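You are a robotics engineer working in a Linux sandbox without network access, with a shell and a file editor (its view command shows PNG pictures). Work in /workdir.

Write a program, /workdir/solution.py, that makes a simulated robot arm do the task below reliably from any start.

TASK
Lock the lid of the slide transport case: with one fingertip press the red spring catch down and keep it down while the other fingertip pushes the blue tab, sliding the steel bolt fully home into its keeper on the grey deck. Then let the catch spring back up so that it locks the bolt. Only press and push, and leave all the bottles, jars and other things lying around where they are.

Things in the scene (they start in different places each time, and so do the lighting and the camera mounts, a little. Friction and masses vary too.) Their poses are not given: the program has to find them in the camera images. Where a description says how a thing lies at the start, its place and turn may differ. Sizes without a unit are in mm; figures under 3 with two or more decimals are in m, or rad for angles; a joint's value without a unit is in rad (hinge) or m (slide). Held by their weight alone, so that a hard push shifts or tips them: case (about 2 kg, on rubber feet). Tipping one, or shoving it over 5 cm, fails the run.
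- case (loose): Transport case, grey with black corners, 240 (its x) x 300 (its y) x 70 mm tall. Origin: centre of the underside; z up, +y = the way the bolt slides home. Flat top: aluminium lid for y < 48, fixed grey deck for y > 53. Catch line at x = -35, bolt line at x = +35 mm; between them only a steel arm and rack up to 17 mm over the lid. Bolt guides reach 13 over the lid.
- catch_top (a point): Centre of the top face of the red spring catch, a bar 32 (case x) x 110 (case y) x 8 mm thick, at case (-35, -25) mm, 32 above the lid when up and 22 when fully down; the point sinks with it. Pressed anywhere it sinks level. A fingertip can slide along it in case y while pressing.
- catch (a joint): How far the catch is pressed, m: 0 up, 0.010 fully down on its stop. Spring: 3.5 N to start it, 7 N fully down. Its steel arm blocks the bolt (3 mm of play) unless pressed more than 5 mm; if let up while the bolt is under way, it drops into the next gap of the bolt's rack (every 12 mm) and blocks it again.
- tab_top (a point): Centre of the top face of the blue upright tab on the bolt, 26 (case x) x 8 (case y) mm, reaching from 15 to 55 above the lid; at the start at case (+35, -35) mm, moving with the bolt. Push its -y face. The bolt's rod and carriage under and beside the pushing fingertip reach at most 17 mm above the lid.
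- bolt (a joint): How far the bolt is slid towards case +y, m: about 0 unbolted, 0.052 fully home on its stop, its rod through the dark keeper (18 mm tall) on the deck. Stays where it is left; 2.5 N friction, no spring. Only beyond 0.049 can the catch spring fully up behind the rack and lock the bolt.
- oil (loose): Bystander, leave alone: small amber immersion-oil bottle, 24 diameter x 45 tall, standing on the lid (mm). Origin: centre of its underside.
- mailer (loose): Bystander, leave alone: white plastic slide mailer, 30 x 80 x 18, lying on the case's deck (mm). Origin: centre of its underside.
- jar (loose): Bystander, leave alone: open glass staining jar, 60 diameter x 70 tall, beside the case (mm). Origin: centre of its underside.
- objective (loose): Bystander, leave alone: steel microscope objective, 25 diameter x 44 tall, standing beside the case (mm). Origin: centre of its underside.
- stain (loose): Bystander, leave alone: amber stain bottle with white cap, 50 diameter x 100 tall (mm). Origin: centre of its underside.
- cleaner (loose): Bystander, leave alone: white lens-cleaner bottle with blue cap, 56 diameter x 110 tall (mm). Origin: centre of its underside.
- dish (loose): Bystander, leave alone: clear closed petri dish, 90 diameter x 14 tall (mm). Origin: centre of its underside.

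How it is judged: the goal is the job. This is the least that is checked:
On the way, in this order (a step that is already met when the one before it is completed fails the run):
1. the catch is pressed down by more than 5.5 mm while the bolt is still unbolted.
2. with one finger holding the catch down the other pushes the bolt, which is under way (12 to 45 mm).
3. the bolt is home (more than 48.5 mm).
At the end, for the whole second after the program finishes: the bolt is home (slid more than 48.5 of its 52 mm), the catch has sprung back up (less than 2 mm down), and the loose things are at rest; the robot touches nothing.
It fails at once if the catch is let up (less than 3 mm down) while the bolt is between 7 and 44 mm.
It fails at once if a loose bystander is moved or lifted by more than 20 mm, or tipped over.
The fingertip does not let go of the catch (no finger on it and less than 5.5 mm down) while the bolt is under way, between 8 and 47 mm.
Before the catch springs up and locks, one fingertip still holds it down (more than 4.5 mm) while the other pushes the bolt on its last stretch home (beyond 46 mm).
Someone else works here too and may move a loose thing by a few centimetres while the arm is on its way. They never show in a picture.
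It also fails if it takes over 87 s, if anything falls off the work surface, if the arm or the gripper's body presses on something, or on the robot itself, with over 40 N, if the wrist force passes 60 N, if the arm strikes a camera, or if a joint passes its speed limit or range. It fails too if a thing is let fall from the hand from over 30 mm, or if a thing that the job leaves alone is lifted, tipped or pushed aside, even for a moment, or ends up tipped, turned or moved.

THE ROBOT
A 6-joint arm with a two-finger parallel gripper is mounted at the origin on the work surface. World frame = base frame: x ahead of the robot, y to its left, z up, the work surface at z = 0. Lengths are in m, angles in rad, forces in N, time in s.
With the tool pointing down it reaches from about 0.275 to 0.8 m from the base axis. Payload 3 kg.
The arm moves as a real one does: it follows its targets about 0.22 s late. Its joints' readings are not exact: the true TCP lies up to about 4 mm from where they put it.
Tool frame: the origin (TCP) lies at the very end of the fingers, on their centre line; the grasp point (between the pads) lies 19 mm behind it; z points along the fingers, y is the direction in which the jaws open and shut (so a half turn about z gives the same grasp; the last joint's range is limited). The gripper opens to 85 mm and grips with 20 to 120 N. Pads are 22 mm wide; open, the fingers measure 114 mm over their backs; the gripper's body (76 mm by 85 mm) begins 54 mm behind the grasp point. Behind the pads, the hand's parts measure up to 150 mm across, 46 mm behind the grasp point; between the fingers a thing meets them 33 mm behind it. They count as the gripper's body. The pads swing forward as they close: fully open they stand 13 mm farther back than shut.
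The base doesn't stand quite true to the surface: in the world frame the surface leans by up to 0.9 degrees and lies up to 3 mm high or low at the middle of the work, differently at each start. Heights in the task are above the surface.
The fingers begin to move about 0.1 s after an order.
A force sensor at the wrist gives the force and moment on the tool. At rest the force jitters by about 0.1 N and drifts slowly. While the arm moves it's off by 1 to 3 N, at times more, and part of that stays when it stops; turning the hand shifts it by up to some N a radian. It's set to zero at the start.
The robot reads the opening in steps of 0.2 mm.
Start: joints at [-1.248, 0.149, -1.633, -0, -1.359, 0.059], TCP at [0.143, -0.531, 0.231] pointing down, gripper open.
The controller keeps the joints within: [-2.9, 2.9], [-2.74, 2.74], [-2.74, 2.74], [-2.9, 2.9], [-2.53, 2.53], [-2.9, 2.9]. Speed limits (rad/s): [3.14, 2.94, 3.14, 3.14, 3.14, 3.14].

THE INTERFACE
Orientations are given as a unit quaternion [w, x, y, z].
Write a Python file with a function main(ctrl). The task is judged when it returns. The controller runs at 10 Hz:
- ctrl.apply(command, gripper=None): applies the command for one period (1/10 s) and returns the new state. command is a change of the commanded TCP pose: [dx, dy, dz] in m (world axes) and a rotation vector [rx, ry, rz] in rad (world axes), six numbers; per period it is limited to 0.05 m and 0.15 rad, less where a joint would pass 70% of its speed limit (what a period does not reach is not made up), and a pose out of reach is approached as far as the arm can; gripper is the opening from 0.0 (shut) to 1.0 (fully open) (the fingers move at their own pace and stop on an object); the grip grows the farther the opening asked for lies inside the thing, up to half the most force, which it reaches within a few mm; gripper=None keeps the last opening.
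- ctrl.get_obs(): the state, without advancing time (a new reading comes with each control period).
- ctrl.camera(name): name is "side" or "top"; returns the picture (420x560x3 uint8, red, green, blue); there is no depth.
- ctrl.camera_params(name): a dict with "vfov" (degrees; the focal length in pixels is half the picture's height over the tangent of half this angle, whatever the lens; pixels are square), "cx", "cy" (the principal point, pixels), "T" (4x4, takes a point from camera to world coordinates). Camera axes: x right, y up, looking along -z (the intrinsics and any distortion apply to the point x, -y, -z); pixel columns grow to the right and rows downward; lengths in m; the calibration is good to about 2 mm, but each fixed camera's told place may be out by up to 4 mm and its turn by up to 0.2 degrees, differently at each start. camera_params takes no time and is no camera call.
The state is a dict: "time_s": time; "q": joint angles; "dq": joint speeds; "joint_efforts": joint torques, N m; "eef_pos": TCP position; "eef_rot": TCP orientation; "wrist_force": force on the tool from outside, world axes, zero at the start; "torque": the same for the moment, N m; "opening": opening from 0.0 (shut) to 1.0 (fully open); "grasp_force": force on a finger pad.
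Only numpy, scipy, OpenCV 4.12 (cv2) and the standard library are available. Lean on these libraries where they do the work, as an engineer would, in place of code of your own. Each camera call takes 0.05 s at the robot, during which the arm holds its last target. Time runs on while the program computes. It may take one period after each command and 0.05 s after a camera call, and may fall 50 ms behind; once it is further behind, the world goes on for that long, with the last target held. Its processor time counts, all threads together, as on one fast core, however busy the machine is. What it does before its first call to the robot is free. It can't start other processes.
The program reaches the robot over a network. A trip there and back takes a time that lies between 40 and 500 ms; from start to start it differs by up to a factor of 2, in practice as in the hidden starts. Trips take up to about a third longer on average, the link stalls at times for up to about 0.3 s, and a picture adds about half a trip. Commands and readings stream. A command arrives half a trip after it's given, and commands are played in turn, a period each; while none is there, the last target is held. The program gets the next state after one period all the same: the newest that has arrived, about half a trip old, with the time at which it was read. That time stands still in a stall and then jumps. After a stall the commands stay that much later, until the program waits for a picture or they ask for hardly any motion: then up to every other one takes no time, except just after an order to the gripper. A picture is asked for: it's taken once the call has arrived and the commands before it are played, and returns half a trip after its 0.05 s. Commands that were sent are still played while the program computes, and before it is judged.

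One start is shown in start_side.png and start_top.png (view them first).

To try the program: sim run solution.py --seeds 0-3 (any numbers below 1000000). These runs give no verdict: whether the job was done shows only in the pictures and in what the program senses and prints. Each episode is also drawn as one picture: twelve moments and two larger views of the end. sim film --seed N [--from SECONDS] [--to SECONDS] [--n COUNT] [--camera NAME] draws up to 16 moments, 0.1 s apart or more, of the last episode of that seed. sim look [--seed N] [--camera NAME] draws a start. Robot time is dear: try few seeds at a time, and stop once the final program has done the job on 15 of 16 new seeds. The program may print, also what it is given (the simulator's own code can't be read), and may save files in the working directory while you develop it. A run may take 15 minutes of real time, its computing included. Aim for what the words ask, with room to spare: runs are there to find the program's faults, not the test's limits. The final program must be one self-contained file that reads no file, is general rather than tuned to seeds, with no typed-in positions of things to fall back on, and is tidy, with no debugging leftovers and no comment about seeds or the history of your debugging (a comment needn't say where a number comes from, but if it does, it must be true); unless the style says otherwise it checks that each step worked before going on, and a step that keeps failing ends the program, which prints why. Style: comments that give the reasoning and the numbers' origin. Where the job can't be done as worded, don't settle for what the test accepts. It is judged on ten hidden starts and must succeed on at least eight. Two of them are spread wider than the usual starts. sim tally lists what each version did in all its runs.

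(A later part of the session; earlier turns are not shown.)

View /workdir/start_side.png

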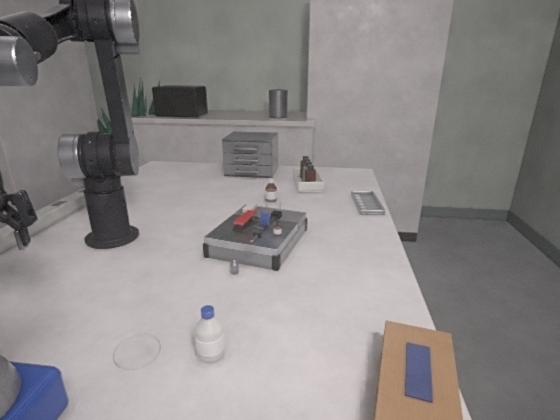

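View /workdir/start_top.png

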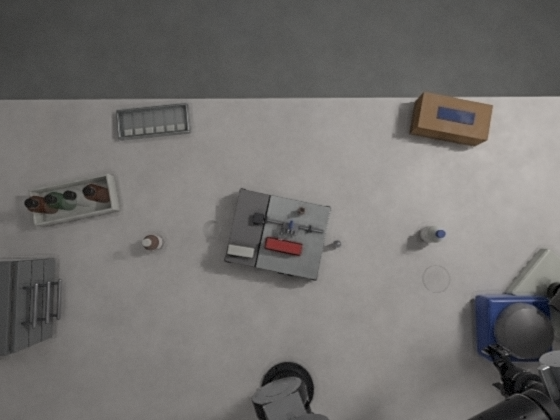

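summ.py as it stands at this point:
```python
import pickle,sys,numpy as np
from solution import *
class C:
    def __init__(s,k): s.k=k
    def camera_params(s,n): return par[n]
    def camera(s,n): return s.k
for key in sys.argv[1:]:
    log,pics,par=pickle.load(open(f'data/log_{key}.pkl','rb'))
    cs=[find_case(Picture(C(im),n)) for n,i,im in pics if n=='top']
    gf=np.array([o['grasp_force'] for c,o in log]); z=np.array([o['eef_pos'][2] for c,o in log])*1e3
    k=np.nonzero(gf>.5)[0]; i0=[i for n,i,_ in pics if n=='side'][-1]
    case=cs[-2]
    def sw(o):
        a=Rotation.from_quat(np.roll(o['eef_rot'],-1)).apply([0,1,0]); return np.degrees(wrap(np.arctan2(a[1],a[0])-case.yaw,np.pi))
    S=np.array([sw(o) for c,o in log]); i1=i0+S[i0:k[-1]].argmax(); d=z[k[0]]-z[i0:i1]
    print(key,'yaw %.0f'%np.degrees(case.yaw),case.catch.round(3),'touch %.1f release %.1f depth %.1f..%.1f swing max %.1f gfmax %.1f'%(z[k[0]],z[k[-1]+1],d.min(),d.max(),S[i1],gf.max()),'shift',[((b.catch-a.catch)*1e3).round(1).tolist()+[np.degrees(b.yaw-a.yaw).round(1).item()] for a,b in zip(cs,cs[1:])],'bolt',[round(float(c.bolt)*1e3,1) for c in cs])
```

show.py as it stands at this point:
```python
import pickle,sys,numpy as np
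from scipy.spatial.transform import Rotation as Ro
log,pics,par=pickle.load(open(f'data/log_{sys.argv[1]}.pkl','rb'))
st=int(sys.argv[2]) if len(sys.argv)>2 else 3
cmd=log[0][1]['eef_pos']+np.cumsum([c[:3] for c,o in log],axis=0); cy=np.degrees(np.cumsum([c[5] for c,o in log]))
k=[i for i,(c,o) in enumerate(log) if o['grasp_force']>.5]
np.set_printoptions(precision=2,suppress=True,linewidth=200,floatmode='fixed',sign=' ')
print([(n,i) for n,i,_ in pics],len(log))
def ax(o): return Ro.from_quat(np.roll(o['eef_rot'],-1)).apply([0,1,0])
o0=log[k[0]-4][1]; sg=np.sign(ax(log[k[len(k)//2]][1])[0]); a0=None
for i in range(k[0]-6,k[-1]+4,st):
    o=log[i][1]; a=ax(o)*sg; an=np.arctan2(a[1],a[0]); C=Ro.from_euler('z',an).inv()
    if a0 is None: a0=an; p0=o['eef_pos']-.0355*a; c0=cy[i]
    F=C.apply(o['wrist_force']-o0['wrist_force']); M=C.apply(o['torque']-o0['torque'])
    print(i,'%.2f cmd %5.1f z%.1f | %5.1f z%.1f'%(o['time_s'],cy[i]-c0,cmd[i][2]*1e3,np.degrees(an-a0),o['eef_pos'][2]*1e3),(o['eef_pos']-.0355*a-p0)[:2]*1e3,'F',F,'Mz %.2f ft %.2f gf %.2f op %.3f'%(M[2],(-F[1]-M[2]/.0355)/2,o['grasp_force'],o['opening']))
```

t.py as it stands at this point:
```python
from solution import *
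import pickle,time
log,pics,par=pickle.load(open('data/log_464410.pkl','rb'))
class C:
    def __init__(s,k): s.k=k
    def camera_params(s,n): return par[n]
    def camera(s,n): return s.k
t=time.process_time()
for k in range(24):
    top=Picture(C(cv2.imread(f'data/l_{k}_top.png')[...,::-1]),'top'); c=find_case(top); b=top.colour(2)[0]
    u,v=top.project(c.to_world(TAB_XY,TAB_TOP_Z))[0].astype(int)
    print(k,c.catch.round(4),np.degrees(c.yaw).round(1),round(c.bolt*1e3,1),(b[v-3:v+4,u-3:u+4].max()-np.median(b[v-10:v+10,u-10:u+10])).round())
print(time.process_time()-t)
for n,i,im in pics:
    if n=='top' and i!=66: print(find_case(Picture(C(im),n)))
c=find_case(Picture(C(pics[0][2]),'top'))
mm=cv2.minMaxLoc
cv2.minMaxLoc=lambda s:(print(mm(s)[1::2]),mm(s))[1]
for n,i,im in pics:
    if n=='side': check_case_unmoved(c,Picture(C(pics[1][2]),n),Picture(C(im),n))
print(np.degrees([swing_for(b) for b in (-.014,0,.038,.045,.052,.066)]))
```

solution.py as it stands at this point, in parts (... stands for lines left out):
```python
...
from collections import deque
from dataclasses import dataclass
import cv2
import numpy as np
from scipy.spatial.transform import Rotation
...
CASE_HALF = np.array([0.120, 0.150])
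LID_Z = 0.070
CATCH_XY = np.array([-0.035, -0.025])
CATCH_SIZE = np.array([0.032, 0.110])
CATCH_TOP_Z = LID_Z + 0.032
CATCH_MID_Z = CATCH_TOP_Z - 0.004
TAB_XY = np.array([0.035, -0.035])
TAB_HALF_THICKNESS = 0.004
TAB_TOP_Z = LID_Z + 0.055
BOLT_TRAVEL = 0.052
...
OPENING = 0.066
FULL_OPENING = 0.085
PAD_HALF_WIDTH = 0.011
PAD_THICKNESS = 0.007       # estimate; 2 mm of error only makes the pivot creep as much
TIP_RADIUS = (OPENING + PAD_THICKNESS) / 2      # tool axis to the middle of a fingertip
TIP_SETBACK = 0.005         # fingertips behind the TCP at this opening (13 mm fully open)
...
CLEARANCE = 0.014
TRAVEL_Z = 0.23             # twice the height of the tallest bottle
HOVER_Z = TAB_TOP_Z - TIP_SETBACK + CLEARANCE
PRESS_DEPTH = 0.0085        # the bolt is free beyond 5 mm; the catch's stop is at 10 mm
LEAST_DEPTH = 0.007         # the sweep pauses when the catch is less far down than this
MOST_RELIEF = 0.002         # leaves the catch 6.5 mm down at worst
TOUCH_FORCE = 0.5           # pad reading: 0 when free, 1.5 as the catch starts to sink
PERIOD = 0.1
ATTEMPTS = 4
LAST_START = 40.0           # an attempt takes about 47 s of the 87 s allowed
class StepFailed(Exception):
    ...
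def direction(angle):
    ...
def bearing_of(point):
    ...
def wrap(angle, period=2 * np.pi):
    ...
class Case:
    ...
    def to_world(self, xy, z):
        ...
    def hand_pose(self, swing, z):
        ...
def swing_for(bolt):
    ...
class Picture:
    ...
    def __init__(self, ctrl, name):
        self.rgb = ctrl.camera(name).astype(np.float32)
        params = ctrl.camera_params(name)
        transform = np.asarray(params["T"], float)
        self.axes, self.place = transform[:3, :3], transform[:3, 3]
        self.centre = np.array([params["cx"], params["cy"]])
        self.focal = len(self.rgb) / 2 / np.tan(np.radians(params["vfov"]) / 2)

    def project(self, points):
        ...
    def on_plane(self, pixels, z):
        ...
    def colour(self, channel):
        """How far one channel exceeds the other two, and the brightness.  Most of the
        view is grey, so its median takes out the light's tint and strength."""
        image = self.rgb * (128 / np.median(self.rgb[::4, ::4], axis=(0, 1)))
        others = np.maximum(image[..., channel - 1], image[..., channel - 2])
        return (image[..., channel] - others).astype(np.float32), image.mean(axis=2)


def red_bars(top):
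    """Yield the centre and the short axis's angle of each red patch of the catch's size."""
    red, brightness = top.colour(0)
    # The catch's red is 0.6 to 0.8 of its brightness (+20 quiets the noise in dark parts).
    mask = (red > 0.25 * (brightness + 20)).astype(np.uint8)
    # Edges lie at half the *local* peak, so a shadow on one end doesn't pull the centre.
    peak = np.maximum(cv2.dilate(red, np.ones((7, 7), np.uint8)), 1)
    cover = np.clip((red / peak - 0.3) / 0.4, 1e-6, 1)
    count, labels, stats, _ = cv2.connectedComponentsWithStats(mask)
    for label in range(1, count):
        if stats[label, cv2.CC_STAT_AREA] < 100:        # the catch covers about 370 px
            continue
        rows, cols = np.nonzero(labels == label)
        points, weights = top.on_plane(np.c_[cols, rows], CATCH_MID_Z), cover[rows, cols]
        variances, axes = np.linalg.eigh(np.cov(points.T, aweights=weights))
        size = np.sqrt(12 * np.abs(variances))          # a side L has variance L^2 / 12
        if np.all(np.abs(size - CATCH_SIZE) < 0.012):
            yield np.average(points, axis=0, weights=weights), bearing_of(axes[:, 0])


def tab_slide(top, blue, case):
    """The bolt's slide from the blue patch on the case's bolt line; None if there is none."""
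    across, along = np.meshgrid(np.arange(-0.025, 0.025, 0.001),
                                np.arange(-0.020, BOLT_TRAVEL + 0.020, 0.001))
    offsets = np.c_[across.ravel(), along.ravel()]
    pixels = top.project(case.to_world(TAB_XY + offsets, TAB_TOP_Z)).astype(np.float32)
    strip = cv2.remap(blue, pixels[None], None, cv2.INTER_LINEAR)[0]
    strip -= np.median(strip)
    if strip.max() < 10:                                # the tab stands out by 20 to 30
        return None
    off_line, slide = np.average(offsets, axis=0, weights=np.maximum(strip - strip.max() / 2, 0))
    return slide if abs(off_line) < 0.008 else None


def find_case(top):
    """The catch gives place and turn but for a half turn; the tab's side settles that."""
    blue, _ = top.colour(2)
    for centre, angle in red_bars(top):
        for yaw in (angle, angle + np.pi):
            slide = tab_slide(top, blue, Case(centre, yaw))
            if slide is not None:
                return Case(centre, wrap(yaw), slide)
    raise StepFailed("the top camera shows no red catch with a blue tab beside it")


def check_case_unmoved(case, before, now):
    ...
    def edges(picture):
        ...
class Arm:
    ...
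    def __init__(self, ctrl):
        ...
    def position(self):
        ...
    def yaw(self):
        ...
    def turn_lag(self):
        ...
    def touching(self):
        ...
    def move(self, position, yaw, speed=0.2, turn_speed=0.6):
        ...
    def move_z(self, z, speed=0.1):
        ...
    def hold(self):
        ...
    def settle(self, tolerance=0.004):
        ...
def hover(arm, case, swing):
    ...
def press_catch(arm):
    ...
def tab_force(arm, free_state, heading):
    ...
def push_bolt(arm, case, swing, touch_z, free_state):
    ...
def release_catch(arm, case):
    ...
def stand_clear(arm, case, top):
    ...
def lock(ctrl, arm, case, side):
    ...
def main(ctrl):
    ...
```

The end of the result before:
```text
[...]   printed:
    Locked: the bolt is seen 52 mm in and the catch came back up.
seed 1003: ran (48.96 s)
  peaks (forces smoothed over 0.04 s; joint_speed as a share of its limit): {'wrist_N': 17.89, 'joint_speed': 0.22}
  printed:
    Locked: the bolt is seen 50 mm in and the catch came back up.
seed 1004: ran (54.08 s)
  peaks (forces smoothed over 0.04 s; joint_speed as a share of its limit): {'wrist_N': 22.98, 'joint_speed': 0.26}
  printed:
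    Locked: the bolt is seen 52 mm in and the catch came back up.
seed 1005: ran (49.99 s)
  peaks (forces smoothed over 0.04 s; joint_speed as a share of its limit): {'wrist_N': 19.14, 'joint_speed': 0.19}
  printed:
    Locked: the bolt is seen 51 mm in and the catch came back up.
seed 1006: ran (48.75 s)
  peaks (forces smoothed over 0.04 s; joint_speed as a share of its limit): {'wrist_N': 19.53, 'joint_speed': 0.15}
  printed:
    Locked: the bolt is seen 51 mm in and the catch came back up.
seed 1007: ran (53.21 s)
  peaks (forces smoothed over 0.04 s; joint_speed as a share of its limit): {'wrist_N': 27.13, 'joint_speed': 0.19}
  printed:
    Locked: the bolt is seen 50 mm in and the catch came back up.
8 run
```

```bash
cd /workdir; ls -t pics | head -9; cp pics/$(ls -t pics | grep _1001 | head -1) z.png; cat solution.py logw.py > exp.py; sim run exp.py --seeds 1001 | tee out.txt | grep -v drawn; K=$(grep -o 'log [0-9]*' out.txt | cut -c5-); python3 summ.py $K; python3 show.py $K 4; python3 - <<E
import pickle,cv2,numpy as np
from solution import *
log,pics,par=pickle.load(open('data/log_$K.pkl','rb'))
class C:
    def __init__(s,k): s.k=k
    def camera_params(s,n): return par[n]
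    def camera(s,n): return s.k
o=[]
for n,i,im in pics:
  if n=='top':
    p=Picture(C(im),n); c=find_case(p); u,v=p.project(c.to_world([0,0],.1))[0].astype(int); sl=np.s_[v-35:v+35,u-45:u+45]
    b=p.colour(2)[0][sl]
    o.append(np.vstack([im[sl][...,::-1],np.dstack([b*8]*3).clip(0,255).astype(np.uint8)]))
cv2.imwrite('z2.png',cv2.resize(np.hstack(o),None,fx=8,fy=8,interpolation=2))
E
```

View /workdir/z2.png

```text
film_24_1007.png
film_24_1006.png
film_24_1005.png
film_24_1004.png
film_24_1003.png
film_24_1002.png
film_24_1001.png
film_24_1000.png
film_16_17.png
seed 1001: ran (49.03 s)
  peaks (forces smoothed over 0.04 s; joint_speed as a share of its limit): {'wrist_N': 28.81, 'joint_speed': 0.25}
  printed:
    Locked: the bolt is seen 48 mm in and the catch came back up.
    log 477230
1 run
477230 yaw -4 [ 0.433 -0.225] touch 93.4 release 94.8 depth 8.5..10.5 swing max 23.9 gfmax 14.4 shift [[-0.2, 1.6, -0.3]] bolt [-1.3, 48.2]
[('side', 0), ('top', 0), ('side', 50), ('side', 162), ('top', 436)] 436
134 15.66 cmd   0.0 z92.3 |   0.0 z96.5 [ 0.00  0.00] F [-0.27 -0.02 -0.46] Mz 0.01 ft -0.06 gf 0.00 op 0.777
138 16.08 cmd   0.0 z90.3 |   0.0 z94.4 [ 0.03 -0.02] F [-0.21  0.01 -0.19] Mz 0.00 ft -0.08 gf 0.00 op 0.777
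142 16.43 cmd   0.0 z88.3 |   0.0 z93.0 [ 0.06 -0.00] F [-1.53 -0.34  2.70] Mz 0.01 ft 0.02 gf 1.56 op 0.777
146 16.83 cmd   0.0 z86.3 |   0.0 z90.7 [ 0.03 -0.01] F [-1.40  0.10  3.28] Mz 0.01 ft -0.21 gf 1.97 op 0.777
150 17.26 cmd   0.0 z84.3 |   0.0 z88.8 [ 0.02 -0.02] F [-1.52 -0.17  4.06] Mz 0.00 ft 0.02 gf 2.30 op 0.777
154 17.69 cmd   0.0 z84.3 |   0.0 z86.8 [ 0.00  0.03] F [-2.11 -0.37  4.68] Mz 0.01 ft -0.00 gf 2.65 op 0.777
158 18.07 cmd   0.0 z84.3 |   0.0 z85.1 [ 0.01  0.02] F [-2.14  0.06  5.31] Mz -0.00 ft 0.03 gf 2.94 op 0.777
162 19.33 cmd   0.4 z84.3 |   0.0 z84.9 [-0.04  0.03] F [-2.16 -0.09  5.25] Mz 0.00 ft 0.00 gf 2.98 op 0.777
166 19.77 cmd   2.0 z84.3 |   0.0 z84.9 [-0.01  0.01] F [-2.11  0.03  5.37] Mz 0.00 ft -0.02 gf 2.98 op 0.777
170 20.18 cmd   3.6 z84.3 |   0.7 z84.9 [-0.06  0.03] F [-0.82  0.91  5.33] Mz -0.04 ft 0.18 gf 2.88 op 0.777
174 20.57 cmd   5.2 z84.3 |   1.9 z84.9 [-0.06 -0.00] F [-0.63  0.76  5.56] Mz -0.05 ft 0.31 gf 2.88 op 0.777
178 20.98 cmd   6.8 z84.3 |   3.4 z84.9 [-0.05 -0.01] F [-0.57  0.59  5.52] Mz -0.04 ft 0.31 gf 2.88 op 0.777
182 21.37 cmd   8.4 z84.3 |   4.9 z84.9 [-0.10 -0.01] F [ 0.50 -0.11  4.98] Mz -0.04 ft 0.59 gf 2.89 op 0.777
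186 21.78 cmd  10.0 z84.3 |   6.6 z84.9 [-0.18  0.04] F [ 0.52  0.38  5.07] Mz -0.02 ft 0.14 gf 2.93 op 0.777
190 22.18 cmd  11.6 z84.3 |   8.2 z84.9 [-0.22  0.09] F [ 0.78  0.10  5.28] Mz -0.02 ft 0.24 gf 2.97 op 0.777
194 22.58 cmd  13.2 z84.3 |   9.8 z84.3 [-0.28  0.14] F [ 0.58  0.04  5.27] Mz -0.02 ft 0.32 gf 3.09 op 0.777
198 22.97 cmd  14.8 z84.3 |  11.3 z84.3 [-0.28  0.16] F [-0.36 -0.08  5.52] Mz -0.03 ft 0.43 gf 3.09 op 0.777
202 23.36 cmd  16.4 z84.3 |  12.9 z84.2 [-0.25  0.18] F [-0.49 -0.05  5.88] Mz -0.01 ft 0.23 gf 3.09 op 0.777
206 23.77 cmd  18.0 z84.3 |  14.5 z84.2 [-0.21  0.19] F [-1.07 -0.37  5.23] Mz -0.02 ft 0.47 gf 3.09 op 0.777
210 24.16 cmd  19.6 z84.3 |  16.0 z84.2 [-0.22  0.03] F [-2.07 -1.07  5.45] Mz -0.19 ft 3.20 gf 4.35 op 0.777
214 24.55 cmd  21.2 z84.3 |  17.6 z84.2 [-0.19 -0.08] F [-2.51 -2.33  5.54] Mz -0.14 ft 3.13 gf 4.32 op 0.777
218 24.98 cmd  22.8 z84.3 |  19.3 z84.2 [-0.09 -0.17] F [-3.62 -2.13  4.74] Mz -0.13 ft 2.92 gf 4.28 op 0.777
222 25.34 cmd  24.4 z84.3 |  20.8 z84.2 [ 0.02 -0.22] F [-3.94 -2.74  5.40] Mz -0.13 ft 3.14 gf 4.32 op 0.777
226 25.77 cmd  26.0 z84.3 |  22.5 z84.1 [ 0.11 -0.28] F [-2.16 -2.13  7.04] Mz -0.11 ft 2.65 gf 4.37 op 0.777
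230 26.18 cmd  27.6 z84.3 |  24.1 z84.1 [ 0.22 -0.30] F [-3.76 -2.22  6.62] Mz -0.12 ft 2.81 gf 4.39 op 0.777
234 26.53 cmd  29.2 z84.3 |  25.5 z83.9 [ 0.27 -0.29] F [-2.49 -2.27  7.50] Mz -0.09 ft 2.44 gf 4.41 op 0.777
238 26.88 cmd  30.8 z84.3 |  26.9 z83.6 [ 0.31 -0.23] F [-0.39 -2.80  8.69] Mz -0.08 ft 2.59 gf 4.46 op 0.777
242 27.25 cmd  32.4 z84.3 |  28.4 z83.4 [ 0.30 -0.18] F [ 0.85 -2.83  8.41] Mz -0.09 ft 2.69 gf 4.50 op 0.777
246 27.75 cmd  34.0 z84.3 |  30.4 z83.1 [ 0.40 -0.17] F [-1.39 -2.03 14.56] Mz -0.15 ft 3.14 gf 7.81 op 0.777
250 28.18 cmd  35.6 z84.7 |  32.1 z83.0 [ 0.54 -0.18] F [-2.91 -1.75 21.03] Mz -0.20 ft 3.73 gf 10.94 op 0.777
254 28.57 cmd  37.2 z85.1 |  33.7 z82.9 [ 0.64 -0.22] F [-4.36 -0.90 27.56] Mz -0.27 ft 4.30 gf 14.21 op 0.777
258 28.98 cmd  38.8 z85.5 |  35.3 z82.9 [ 0.83 -0.34] F [-2.89  0.01 26.67] Mz -0.34 ft 4.79 gf 14.43 op 0.777
262 29.37 cmd  40.4 z85.9 |  36.9 z83.0 [ 0.86 -0.36] F [ 1.76 -2.52 17.65] Mz -0.23 ft 4.54 gf 10.53 op 0.777
266 29.71 cmd  42.0 z86.3 |  38.3 z83.0 [ 0.82 -0.29] F [ 2.66 -2.91 14.84] Mz -0.18 ft 4.01 gf 8.88 op 0.777
270 30.18 cmd  43.6 z86.3 |  40.2 z83.2 [ 0.76 -0.25] F [ 3.33 -3.48 11.21] Mz -0.15 ft 3.89 gf 7.00 op 0.777
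274 30.52 cmd  45.2 z86.3 |  41.5 z83.2 [ 0.65 -0.17] F [ 3.09 -3.37  9.35] Mz -0.13 ft 3.45 gf 5.94 op 0.777
278 30.89 cmd  46.8 z85.9 |  43.0 z83.2 [ 0.60 -0.10] F [ 2.46 -3.80  8.33] Mz -0.14 ft 3.84 gf 5.67 op 0.777
282 31.37 cmd  48.4 z85.5 |  44.8 z83.2 [ 0.50 -0.05] F [ 2.91 -3.79  8.83] Mz -0.15 ft 3.98 gf 5.84 op 0.777
286 31.77 cmd  49.2 z85.3 |  46.4 z83.1 [ 0.43  0.01] F [ 2.53 -3.87 11.49] Mz -0.16 ft 4.18 gf 6.98 op 0.777
290 32.11 cmd  49.4 z85.3 |  47.8 z83.0 [ 0.43  0.02] F [ 1.03 -2.66 14.60] Mz -0.21 ft 4.27 gf 8.60 op 0.777
294 32.56 cmd  49.9 z85.7 |  48.9 z83.0 [ 0.42  0.05] F [ 1.60 -3.14 16.09] Mz -0.18 ft 4.08 gf 9.17 op 0.777
298 32.96 cmd  50.4 z86.1 |  49.2 z83.0 [ 0.40  0.06] F [ 1.99 -3.25 14.68] Mz -0.19 ft 4.31 gf 8.80 op 0.777
302 33.33 cmd  50.9 z86.3 |  49.6 z83.1 [ 0.39  0.07] F [ 2.48 -3.94 12.29] Mz -0.16 ft 4.23 gf 7.72 op 0.777
306 33.73 cmd  51.4 z86.3 |  50.1 z83.1 [ 0.35  0.09] F [ 2.65 -3.92  9.61] Mz -0.15 ft 4.03 gf 6.35 op 0.777
310 34.17 cmd  51.8 z86.0 |  50.6 z83.2 [ 0.30  0.12] F [ 2.81 -4.14  7.95] Mz -0.14 ft 4.02 gf 5.60 op 0.777
314 34.48 cmd  52.3 z85.6 |  51.0 z83.2 [ 0.30  0.15] F [ 2.65 -3.85  8.14] Mz -0.14 ft 3.84 gf 5.58 op 0.777
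318 34.92 cmd  52.8 z85.2 |  51.5 z83.1 [ 0.30  0.14] F [ 2.68 -3.71 10.57] Mz -0.15 ft 4.02 gf 6.45 op 0.777
322 35.35 cmd  53.3 z85.3 |  52.0 z83.0 [ 0.30  0.14] F [ 1.20 -2.78 14.66] Mz -0.22 ft 4.43 gf 8.38 op 0.777
326 35.75 cmd  53.8 z85.7 |  52.5 z83.0 [ 0.29  0.13] F [ 1.43 -2.94 16.61] Mz -0.20 ft 4.30 gf 9.51 op 0.777
330 36.12 cmd  54.2 z86.1 |  52.9 z83.0 [ 0.32  0.13] F [ 0.75 -2.53 16.23] Mz -0.23 ft 4.49 gf 9.58 op 0.777
334 36.58 cmd  54.7 z86.3 |  53.5 z83.1 [ 0.33  0.14] F [ 1.70 -3.36 12.57] Mz -0.20 ft 4.44 gf 7.90 op 0.777
338 36.97 cmd  55.2 z86.3 |  54.0 z83.1 [ 0.32  0.15] F [ 1.94 -3.85  9.65] Mz -0.16 ft 4.13 gf 6.42 op 0.777
342 37.29 cmd  55.7 z86.0 |  54.4 z83.2 [ 0.27  0.20] F [ 2.04 -3.86  8.57] Mz -0.15 ft 4.08 gf 5.83 op 0.777
346 37.77 cmd  56.2 z85.6 |  55.0 z83.2 [ 0.26  0.20] F [ 2.37 -3.82  8.70] Mz -0.15 ft 4.00 gf 5.75 op 0.777
350 38.15 cmd  56.6 z85.3 |  55.4 z83.1 [ 0.25  0.21] F [ 2.07 -3.41 10.44] Mz -0.16 ft 4.02 gf 6.67 op 0.777
354 38.57 cmd  57.1 z85.3 |  55.9 z83.0 [ 0.27  0.20] F [ 0.59 -2.00 15.56] Mz -0.21 ft 3.99 gf 8.85 op 0.777
358 38.88 cmd  57.6 z85.7 |  56.3 z83.0 [ 0.28  0.21] F [ 0.83 -2.39 16.24] Mz -0.22 ft 4.27 gf 9.39 op 0.777
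362 39.38 cmd  58.0 z86.1 |  56.8 z83.0 [ 0.38  0.08] F [ 0.52 -3.42 15.34] Mz -0.65 ft 10.81 gf 11.99 op 0.777
366 39.74 cmd  58.0 z86.3 |  57.1 z83.1 [ 0.48 -0.17] F [ 2.93 -6.51  9.98] Mz -1.02 ft 17.56 gf 12.75 op 0.777
370 40.15 cmd  55.7 z86.3 |  57.4 z83.2 [ 0.47 -0.29] F [ 4.19 -7.10  7.01] Mz -0.98 ft 17.37 gf 11.85 op 0.777
374 40.55 cmd  54.6 z87.9 |  57.1 z83.2 [ 0.41 -0.14] F [ 3.19 -8.02  6.52] Mz -0.36 ft 9.05 gf 8.35 op 0.777
378 40.95 cmd  54.6 z91.1 |  55.3 z83.2 [-0.05  0.73] F [ 0.28 -7.55  7.62] Mz 0.32 ft -0.68 gf 4.19 op 0.777
382 41.38 cmd  54.6 z94.3 |  54.8 z83.2 [-0.15  1.04] F [ 0.11 -7.36  7.72] Mz 0.30 ft -0.57 gf 4.20 op 0.777
386 41.76 cmd  54.6 z97.5 |  54.8 z85.0 [-0.61  1.35] F [ 3.98 -3.87  4.82] Mz 0.14 ft -0.08 gf 2.83 op 0.777
390 42.11 cmd  54.6 z100.7 |  54.8 z86.8 [-1.77  1.82] F [ 3.78 -2.20  4.32] Mz 0.10 ft -0.29 gf 2.50 op 0.777
394 42.58 cmd  54.6 z112.8 |  54.7 z96.9 [-0.72  1.44] F [ 0.12  0.51 -0.38] Mz 0.01 ft -0.39 gf 0.00 op 0.777
```

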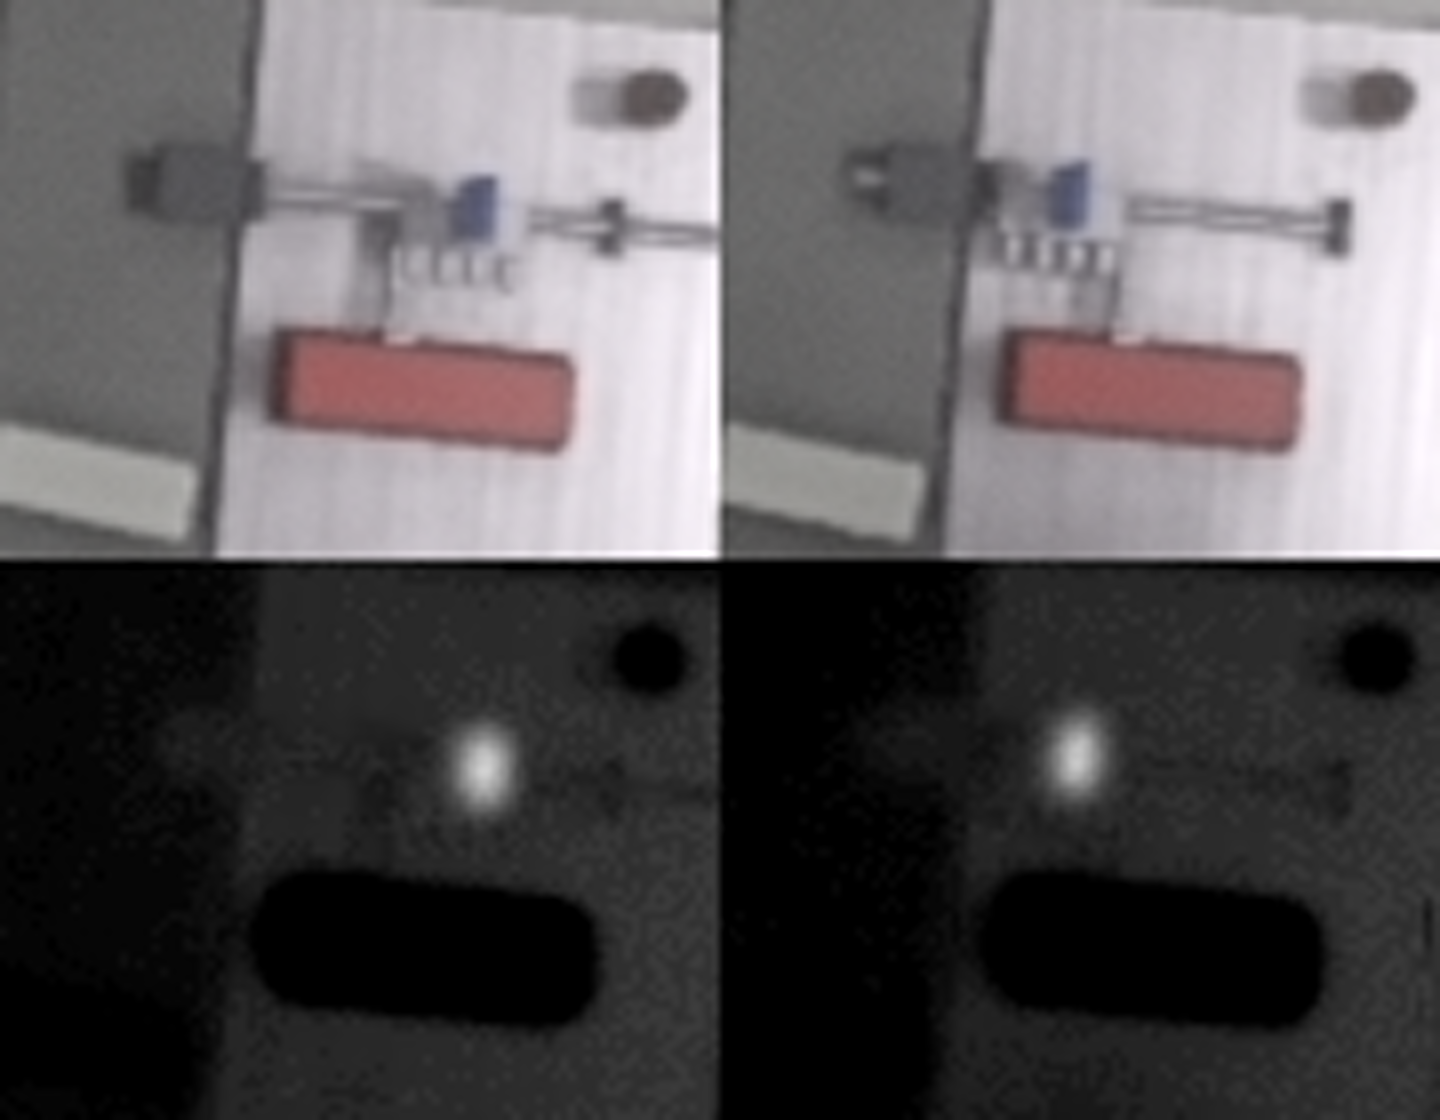

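```bash
cd /workdir; for s in $(seq 24 143); do f=$(sim look --seed $s --camera top | sed 's/picture: //'); mv $f data/l_${s}_top.png; done; cat > t.py <<'E'
from solution import *
import pickle
log,pics,par=pickle.load(open('data/log_464410.pkl','rb'))
class C:
    def __init__(s,k): s.k=k
    def camera_params(s,n): return par[n]
    def camera(s,n): return s.k
R=[]
for k in range(144):
    top=Picture(C(cv2.imread(f'data/l_{k}_top.png')[...,::-1]),'top')
    try: c=find_case(top)
    except StepFailed: print('FAIL',k); continue
    b=top.colour(2)[0]; r,br=top.colour(0)
    u,v=top.project(c.to_world(TAB_XY,TAB_TOP_Z))[0].astype(int)
    px=top.project(c.to_world([CATCH_XY+[0,d] for d in (-.045,-.02,0,.02,.045)],.1)).round().astype(int)
    R.append((k,*c.catch,np.degrees(c.yaw),c.bolt*1e3,b[v-3:v+4,u-3:u+4].max()-np.median(b[v-10:v+10,u-10:u+10]),(r/(br+20))[px[:,1],px[:,0]].min(),len(list(red_bars(top)))))
R=np.array(R); np.set_printoptions(precision=2,suppress=True)
print(len(R),R.min(0),R.max(0),R[R[:,6].argsort()[:6]],R[R[:,5].argsort()[:3]],sep='\n')
E
python3 t.py
```

```text
FAIL 71
143
[  0.     0.4   -0.23 -45.8   -1.91  16.05   0.45   1.  ]
[143.     0.67   0.19  53.95   2.78  32.08   0.83   2.  ]
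[[ 79.     0.62  -0.03 -12.35   2.78  19.24   0.45   1.  ]
 [ 70.     0.55  -0.09  34.72   0.05  21.69   0.46   1.  ]
 [ 63.     0.55   0.13   1.66  -0.58  19.84   0.46   1.  ]
 [ 84.     0.57   0.13  39.95   1.12  22.32   0.48   1.  ]
 [ 81.     0.49   0.     3.67   1.87  17.95   0.48   1.  ]
 [ 41.     0.59   0.06  38.9    1.23  17.78   0.48   1.  ]]
[[ 86.     0.46  -0.13  -1.7    0.01  16.05   0.53   1.  ]
 [ 85.     0.42  -0.09  -8.61  -0.93  16.56   0.56   1.  ]
 [ 39.     0.59  -0.11 -18.3    1.14  16.61   0.6    1.  ]]
```

```bash
cd /workdir; python3 - <<'E'
exec(open('t.py').read().split('R=[]')[0])
im=cv2.imread('data/l_71_top.png'); top=Picture(C(im[...,::-1]),'top')
print(list(red_bars(top))); r,br=top.colour(0); b=top.colour(2)[0]
m=r>.25*(br+20)
n,l,st,ce=cv2.connectedComponentsWithStats(m.astype(np.uint8)); print(st[st[:,4]>50])
o=np.dstack([b*6,m*100,r*2]).clip(0,255).astype(np.uint8)
cv2.imwrite('z.png',cv2.resize(np.hstack([im[100:340,130:430],o[100:340,130:430]]),None,fx=3,fy=3))
E
```

View /workdir/z.png

```text
[]
[[     0      0    560    420 234953]
 [   312    223     33     12    247]]
```

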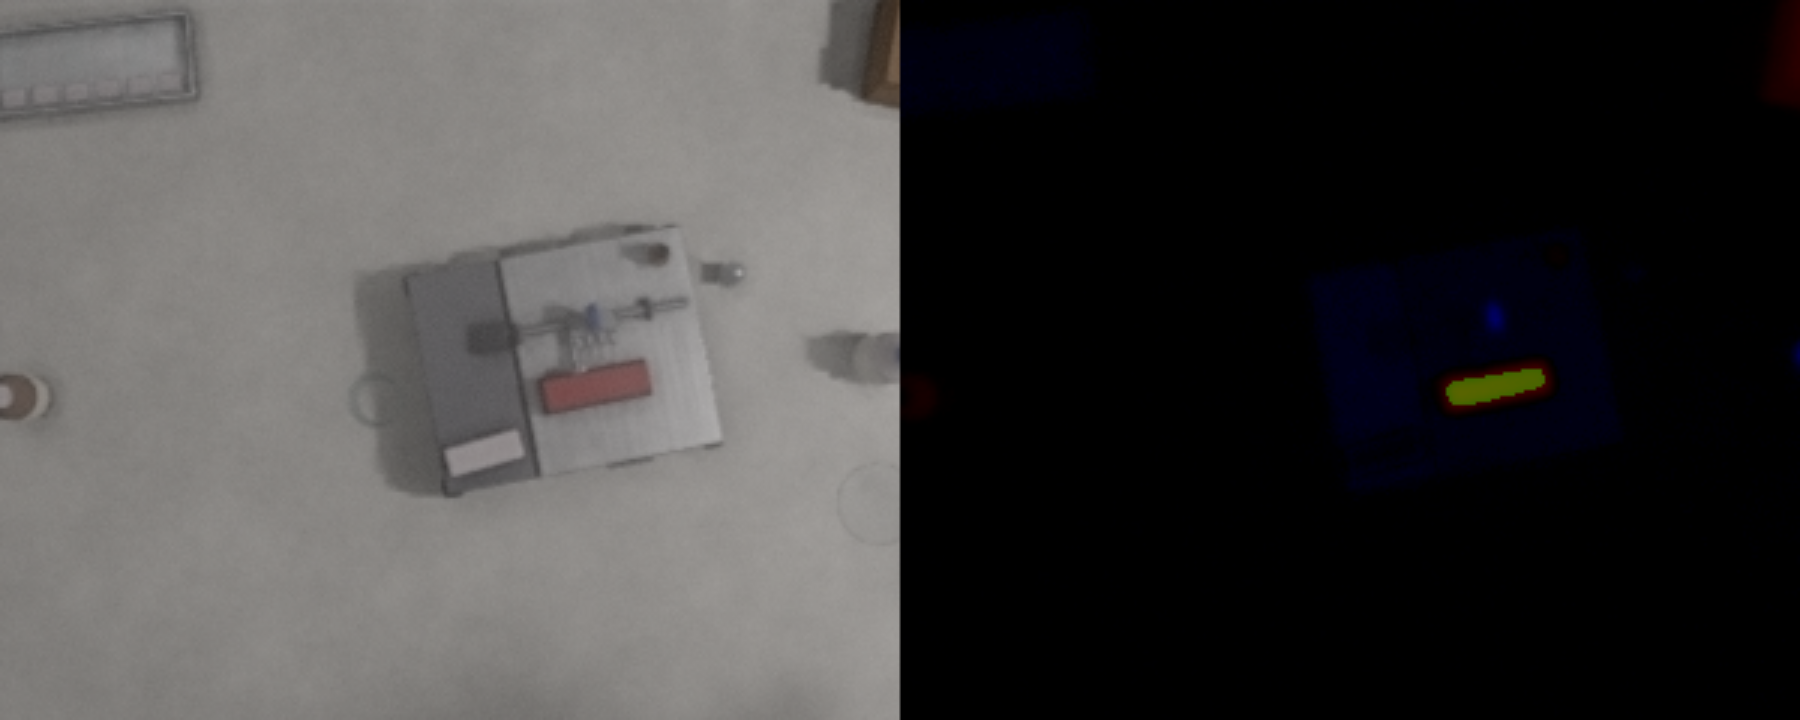

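```bash
cd /workdir; python3 - <<'E'
s=open('solution.py').read()
def rep(a,b):
    global s
    assert s.count(a)==1,a
    s=s.replace(a,b)
i=s.index("    red, brightness = top.colour(0)"); j=s.index("    count, labels")
s=s[:i]+'''    red = top.colour(0)
    # Edges lie at half the *local* peak, so that shadow or glare on one end doesn't pull
    # the centre.  Even in glare the catch's peak is about 40; grey things stay below 10.
    peak = np.maximum(cv2.dilate(red, np.ones((7, 7), np.uint8)), 1)
    cover = np.clip((red / peak - 0.3) / 0.4, 0, 1)
    mask = ((peak > 20) & (cover > 0)).astype(np.uint8)
'''+s[j:]
rep('''the other two, and the brightness.  Most of the
        view is grey, so its median takes out the light's tint and strength."""''','''the other two.  Most of the view is grey, so
        scaling its median to 128 takes out the light's tint and strength."""''')
rep(".astype(np.float32), image.mean(axis=2)",".astype(np.float32)")
rep("blue, _ = top.colour(2)","blue = top.colour(2)")
rep("if strip.max() < 10:                                # the tab stands out by 20 to 30","if strip.max() < 8:                                 # the tab stands out by 15 to 30")
rep("CATCH_SIZE) < 0.012","CATCH_SIZE) < 0.015")
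rep("; grey things stay below 10.",", twice the floor used.")
open('solution.py','w').write(s)
t=open('t.py').read().replace("b=top.colour(2)[0]; r,br=top.colour(0)","b=top.colour(2); r=top.colour(0)").replace("(r/(br+20))[","r[")
open('t.py','w').write(t)
E
python3 t.py; python3 summ.py 477230 453264 464670; python3 - <<'E'
exec(open('/workdir/t.py').read().split('R=[]')[0])
# how near do wrong candidates come to passing?
import solution
n=0
for k in range(144):
    top=Picture(C(cv2.imread(f'data/l_{k}_top.png')[...,::-1]),'top'); b=top.colour(2)
    ok=[(c,y) for c,a in red_bars(top) for y in (a,a+np.pi) if tab_slide(top,b,Case(c,y)) is not None]
    if len(ok)!=1: print(k,ok)
print('done')
E
```

```text
144
[  0.     0.4   -0.23 -45.7   -1.67  13.72  37.04   1.  ]
[143.     0.67   0.19  53.96   2.78  32.08  89.62   2.  ]
[[ 71.     0.53  -0.13  10.44   1.73  13.72  37.04   1.  ]
 [ 79.     0.63  -0.03 -12.31   1.75  19.24  48.9    1.  ]
 [ 81.     0.49   0.     3.55   1.99  17.95  51.47   1.  ]
 [ 63.     0.55   0.13   1.48  -0.47  19.84  51.54   1.  ]
 [ 98.     0.48  -0.04 -30.78   1.53  16.76  51.92   1.  ]
 [ 70.     0.55  -0.09  34.64   0.43  21.69  53.49   1.  ]]
[[71.    0.53 -0.13 10.44  1.73 13.72 37.04  1.  ]
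 [86.    0.46 -0.13 -1.65  0.13 16.05 61.93  1.  ]
 [85.    0.42 -0.09 -8.69 -0.51 16.56 64.24  1.  ]]
477230 yaw -5 [ 0.433 -0.227] touch 93.4 release 94.8 depth 8.5..10.5 swing max 24.2 gfmax 14.4 shift [[-0.2, 0.3, 0.1]] bolt [1.6, 51.9]
453264 yaw -3 [ 0.528 -0.03 ] touch 92.0 release 94.1 depth 8.4..10.2 swing max 27.3 gfmax 15.3 shift [[-0.0, -0.0, 0.1]] bolt [-1.2, 50.6]
464670 yaw 43 [0.615 0.091] touch 94.5 release 98.5 depth 8.4..10.6 swing max 19.7 gfmax 22.1 shift [[-0.8, 0.4, 0.0]] bolt [1.3, 51.9]
done
```

```bash
cd /workdir; sim run solution.py --seeds 2000-2007 | grep -v -e drawn -e printed: | sed 's/(forces.*limit)//'
```

```text
seed 2000: ran (48.32 s)
  peaks : {'wrist_N': 21.42, 'joint_speed': 0.15}
    Locked: the bolt is seen 51 mm in and the catch came back up.
seed 2001: ran (48.64 s)
  peaks : {'wrist_N': 34.95, 'joint_speed': 0.16}
    Locked: the bolt is seen 51 mm in and the catch came back up.
seed 2002: ran (47.83 s)
  peaks : {'wrist_N': 21.21, 'joint_speed': 0.16}
    Locked: the bolt is seen 50 mm in and the catch came back up.
seed 2003: ran (49.32 s)
  peaks : {'wrist_N': 32.83, 'joint_speed': 0.15}
    Locked: the bolt is seen 51 mm in and the catch came back up.
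seed 2004: ran (48.68 s)
  peaks : {'wrist_N': 31.22, 'joint_speed': 0.18}
    Locked: the bolt is seen 51 mm in and the catch came back up.
seed 2005: ran (52.88 s)
  peaks : {'wrist_N': 35.46, 'joint_speed': 0.15}
    Locked: the bolt is seen 51 mm in and the catch came back up.
seed 2006: ran (49.53 s)
  peaks : {'wrist_N': 18.4, 'joint_speed': 0.15}
    Locked: the bolt is seen 51 mm in and the catch came back up.
seed 2007: ran (49.31 s)
  peaks : {'wrist_N': 21.17, 'joint_speed': 0.22}
    Locked: the bolt is seen 52 mm in and the catch came back up.
8 run
```

```bash
cd /workdir; sim run solution.py --seeds 2008-2015 | grep -v -e drawn -e printed: | sed 's/(forces.*limit)//'; python3 - <<'E'
import glob,cv2,numpy as np
im=[cv2.imread(glob.glob(f'pics/film_*_{s}.png')[-1]) for s in range(2000,2016)]
t=[cv2.resize(np.hstack([i[790:990,190:430],i[840:1040,800:1040]]),None,fx=1.05,fy=1.05) for i in im]
cv2.imwrite('z.png',np.vstack([np.hstack(t[k:k+4]) for k in range(0,16,4)]))
E
sim tally solution.py | tail -30
```

View /workdir/z.png

```text
seed 2008: ran (52.88 s)
  peaks : {'wrist_N': 18.27, 'joint_speed': 0.13}
    Locked: the bolt is seen 50 mm in and the catch came back up.
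seed 2009: ran (46.39 s)
  peaks : {'wrist_N': 17.76, 'joint_speed': 0.13}
    Locked: the bolt is seen 51 mm in and the catch came back up.
seed 2010: ran (47.92 s)
  peaks : {'wrist_N': 18.2, 'joint_speed': 0.14}
    Locked: the bolt is seen 51 mm in and the catch came back up.
seed 2011: ran (50.65 s)
  peaks : {'wrist_N': 21.87, 'joint_speed': 0.13}
    Locked: the bolt is seen 52 mm in and the catch came back up.
seed 2012: ran (53.98 s)
  peaks : {'wrist_N': 19.92, 'joint_speed': 0.13}
    Locked: the bolt is seen 52 mm in and the catch came back up.
seed 2013: ran (48.65 s)
  peaks : {'wrist_N': 35.23, 'joint_speed': 0.14}
    Locked: the bolt is seen 52 mm in and the catch came back up.
seed 2014: ran (51.47 s)
  peaks : {'wrist_N': 23.11, 'joint_speed': 0.2}
    Locked: the bolt is seen 51 mm in and the catch came back up.
seed 2015: ran (52.07 s)
  peaks : {'wrist_N': 33.09, 'joint_speed': 0.16}
    Locked: the bolt is seen 52 mm in and the catch came back up.
8 run
version 1, probe.py: 2 runs, on seeds 0-1; peak wrist force 0 N, highest fall 0 mm, largest shift of a thing to be left alone 0 mm
version 2, exp.py: 1 runs, on seeds 0; peak wrist force 40 N, highest fall 0 mm, largest shift of a thing to be left alone 4 mm
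version 3, exp.py: 1 runs, on seeds 0; peak wrist force 23 N, highest fall 0 mm, largest shift of a thing to be left alone 5 mm
version 4, exp.py: 1 runs, on seeds 0; peak wrist force 14 N, highest fall 0 mm, largest shift of a thing to be left alone 1 mm
version 5, exp.py: 4 runs, on seeds 1-4; peak wrist force 39 N, highest fall 0 mm, largest shift of a thing to be left alone 2 mm
version 6, exp.py: 6 runs, on seeds 3-8; peak wrist force 32 N, highest fall 0 mm, largest shift of a thing to be left alone 0 mm
version 7, exp.py: 1 runs, on seeds 17; peak wrist force 20 N, highest fall 0 mm, largest shift of a thing to be left alone 0 mm
version 8, solution.py: 8 runs, on seeds 1000-1007; peak wrist force 29 N, highest fall 0 mm, largest shift of a thing to be left alone 0 mm
version 9, exp.py: 1 runs, on seeds 1001; peak wrist force 29 N, highest fall 0 mm, largest shift of a thing to be left alone 0 mm
version 10, solution.py as it stands: 16 runs, on seeds 2000-2015; peak wrist force 36 N, highest fall 0 mm, largest shift of a thing to be left alone 1 mm
```

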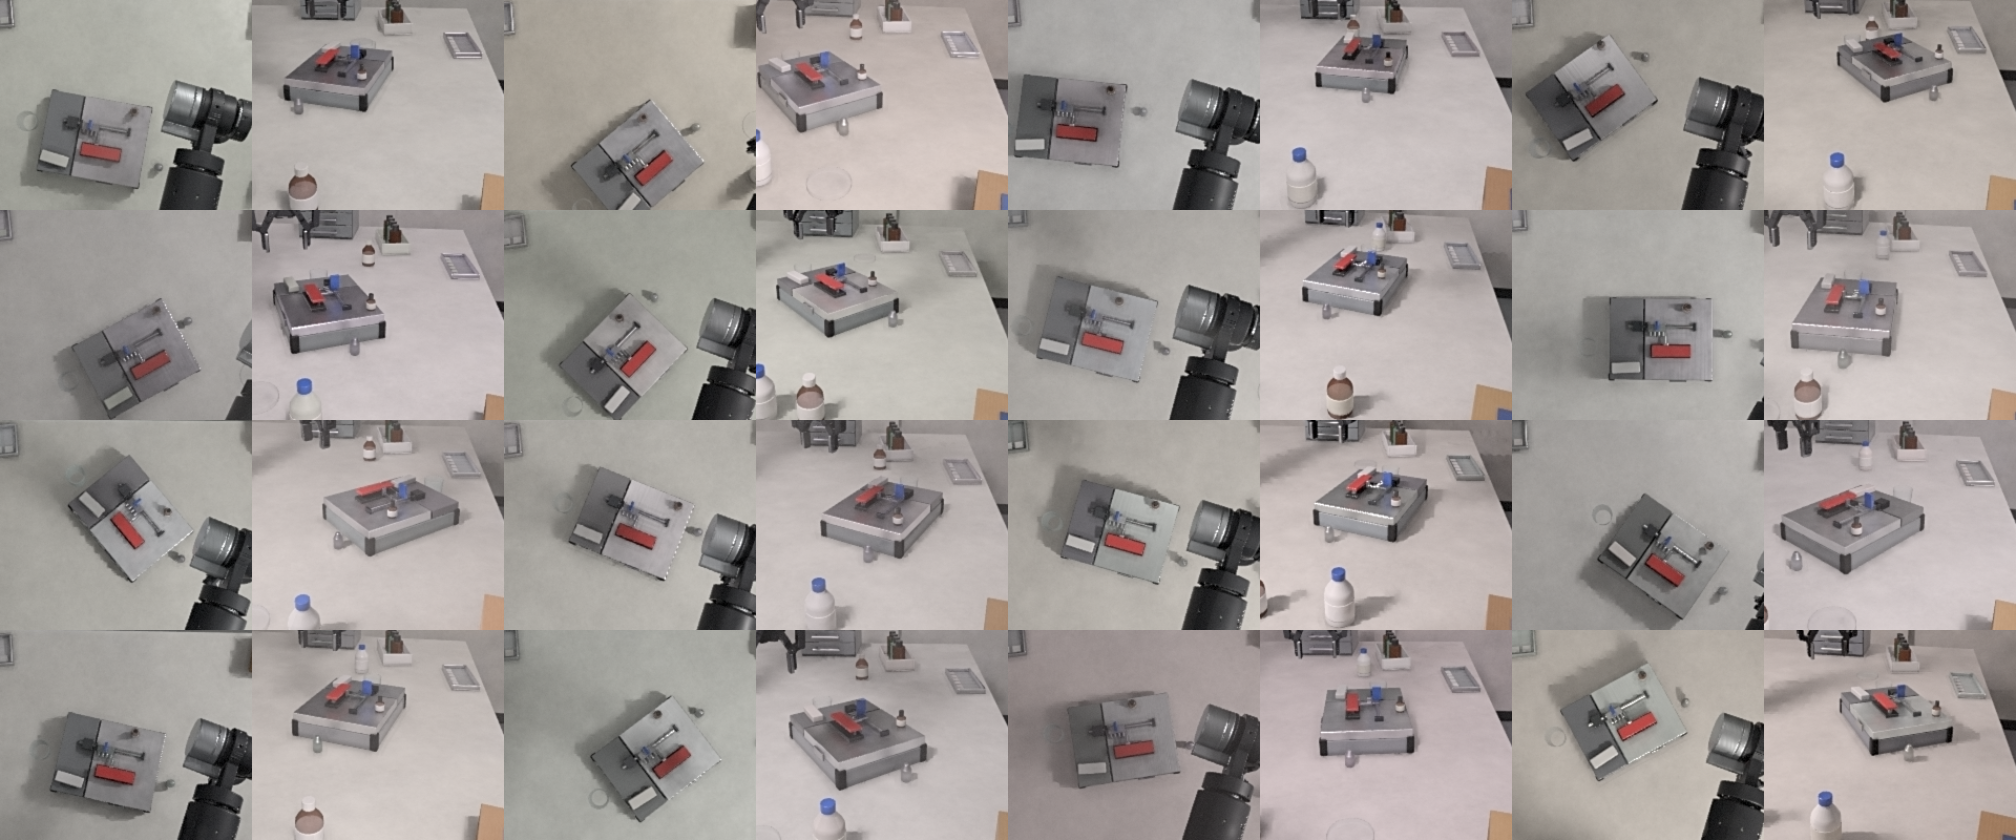

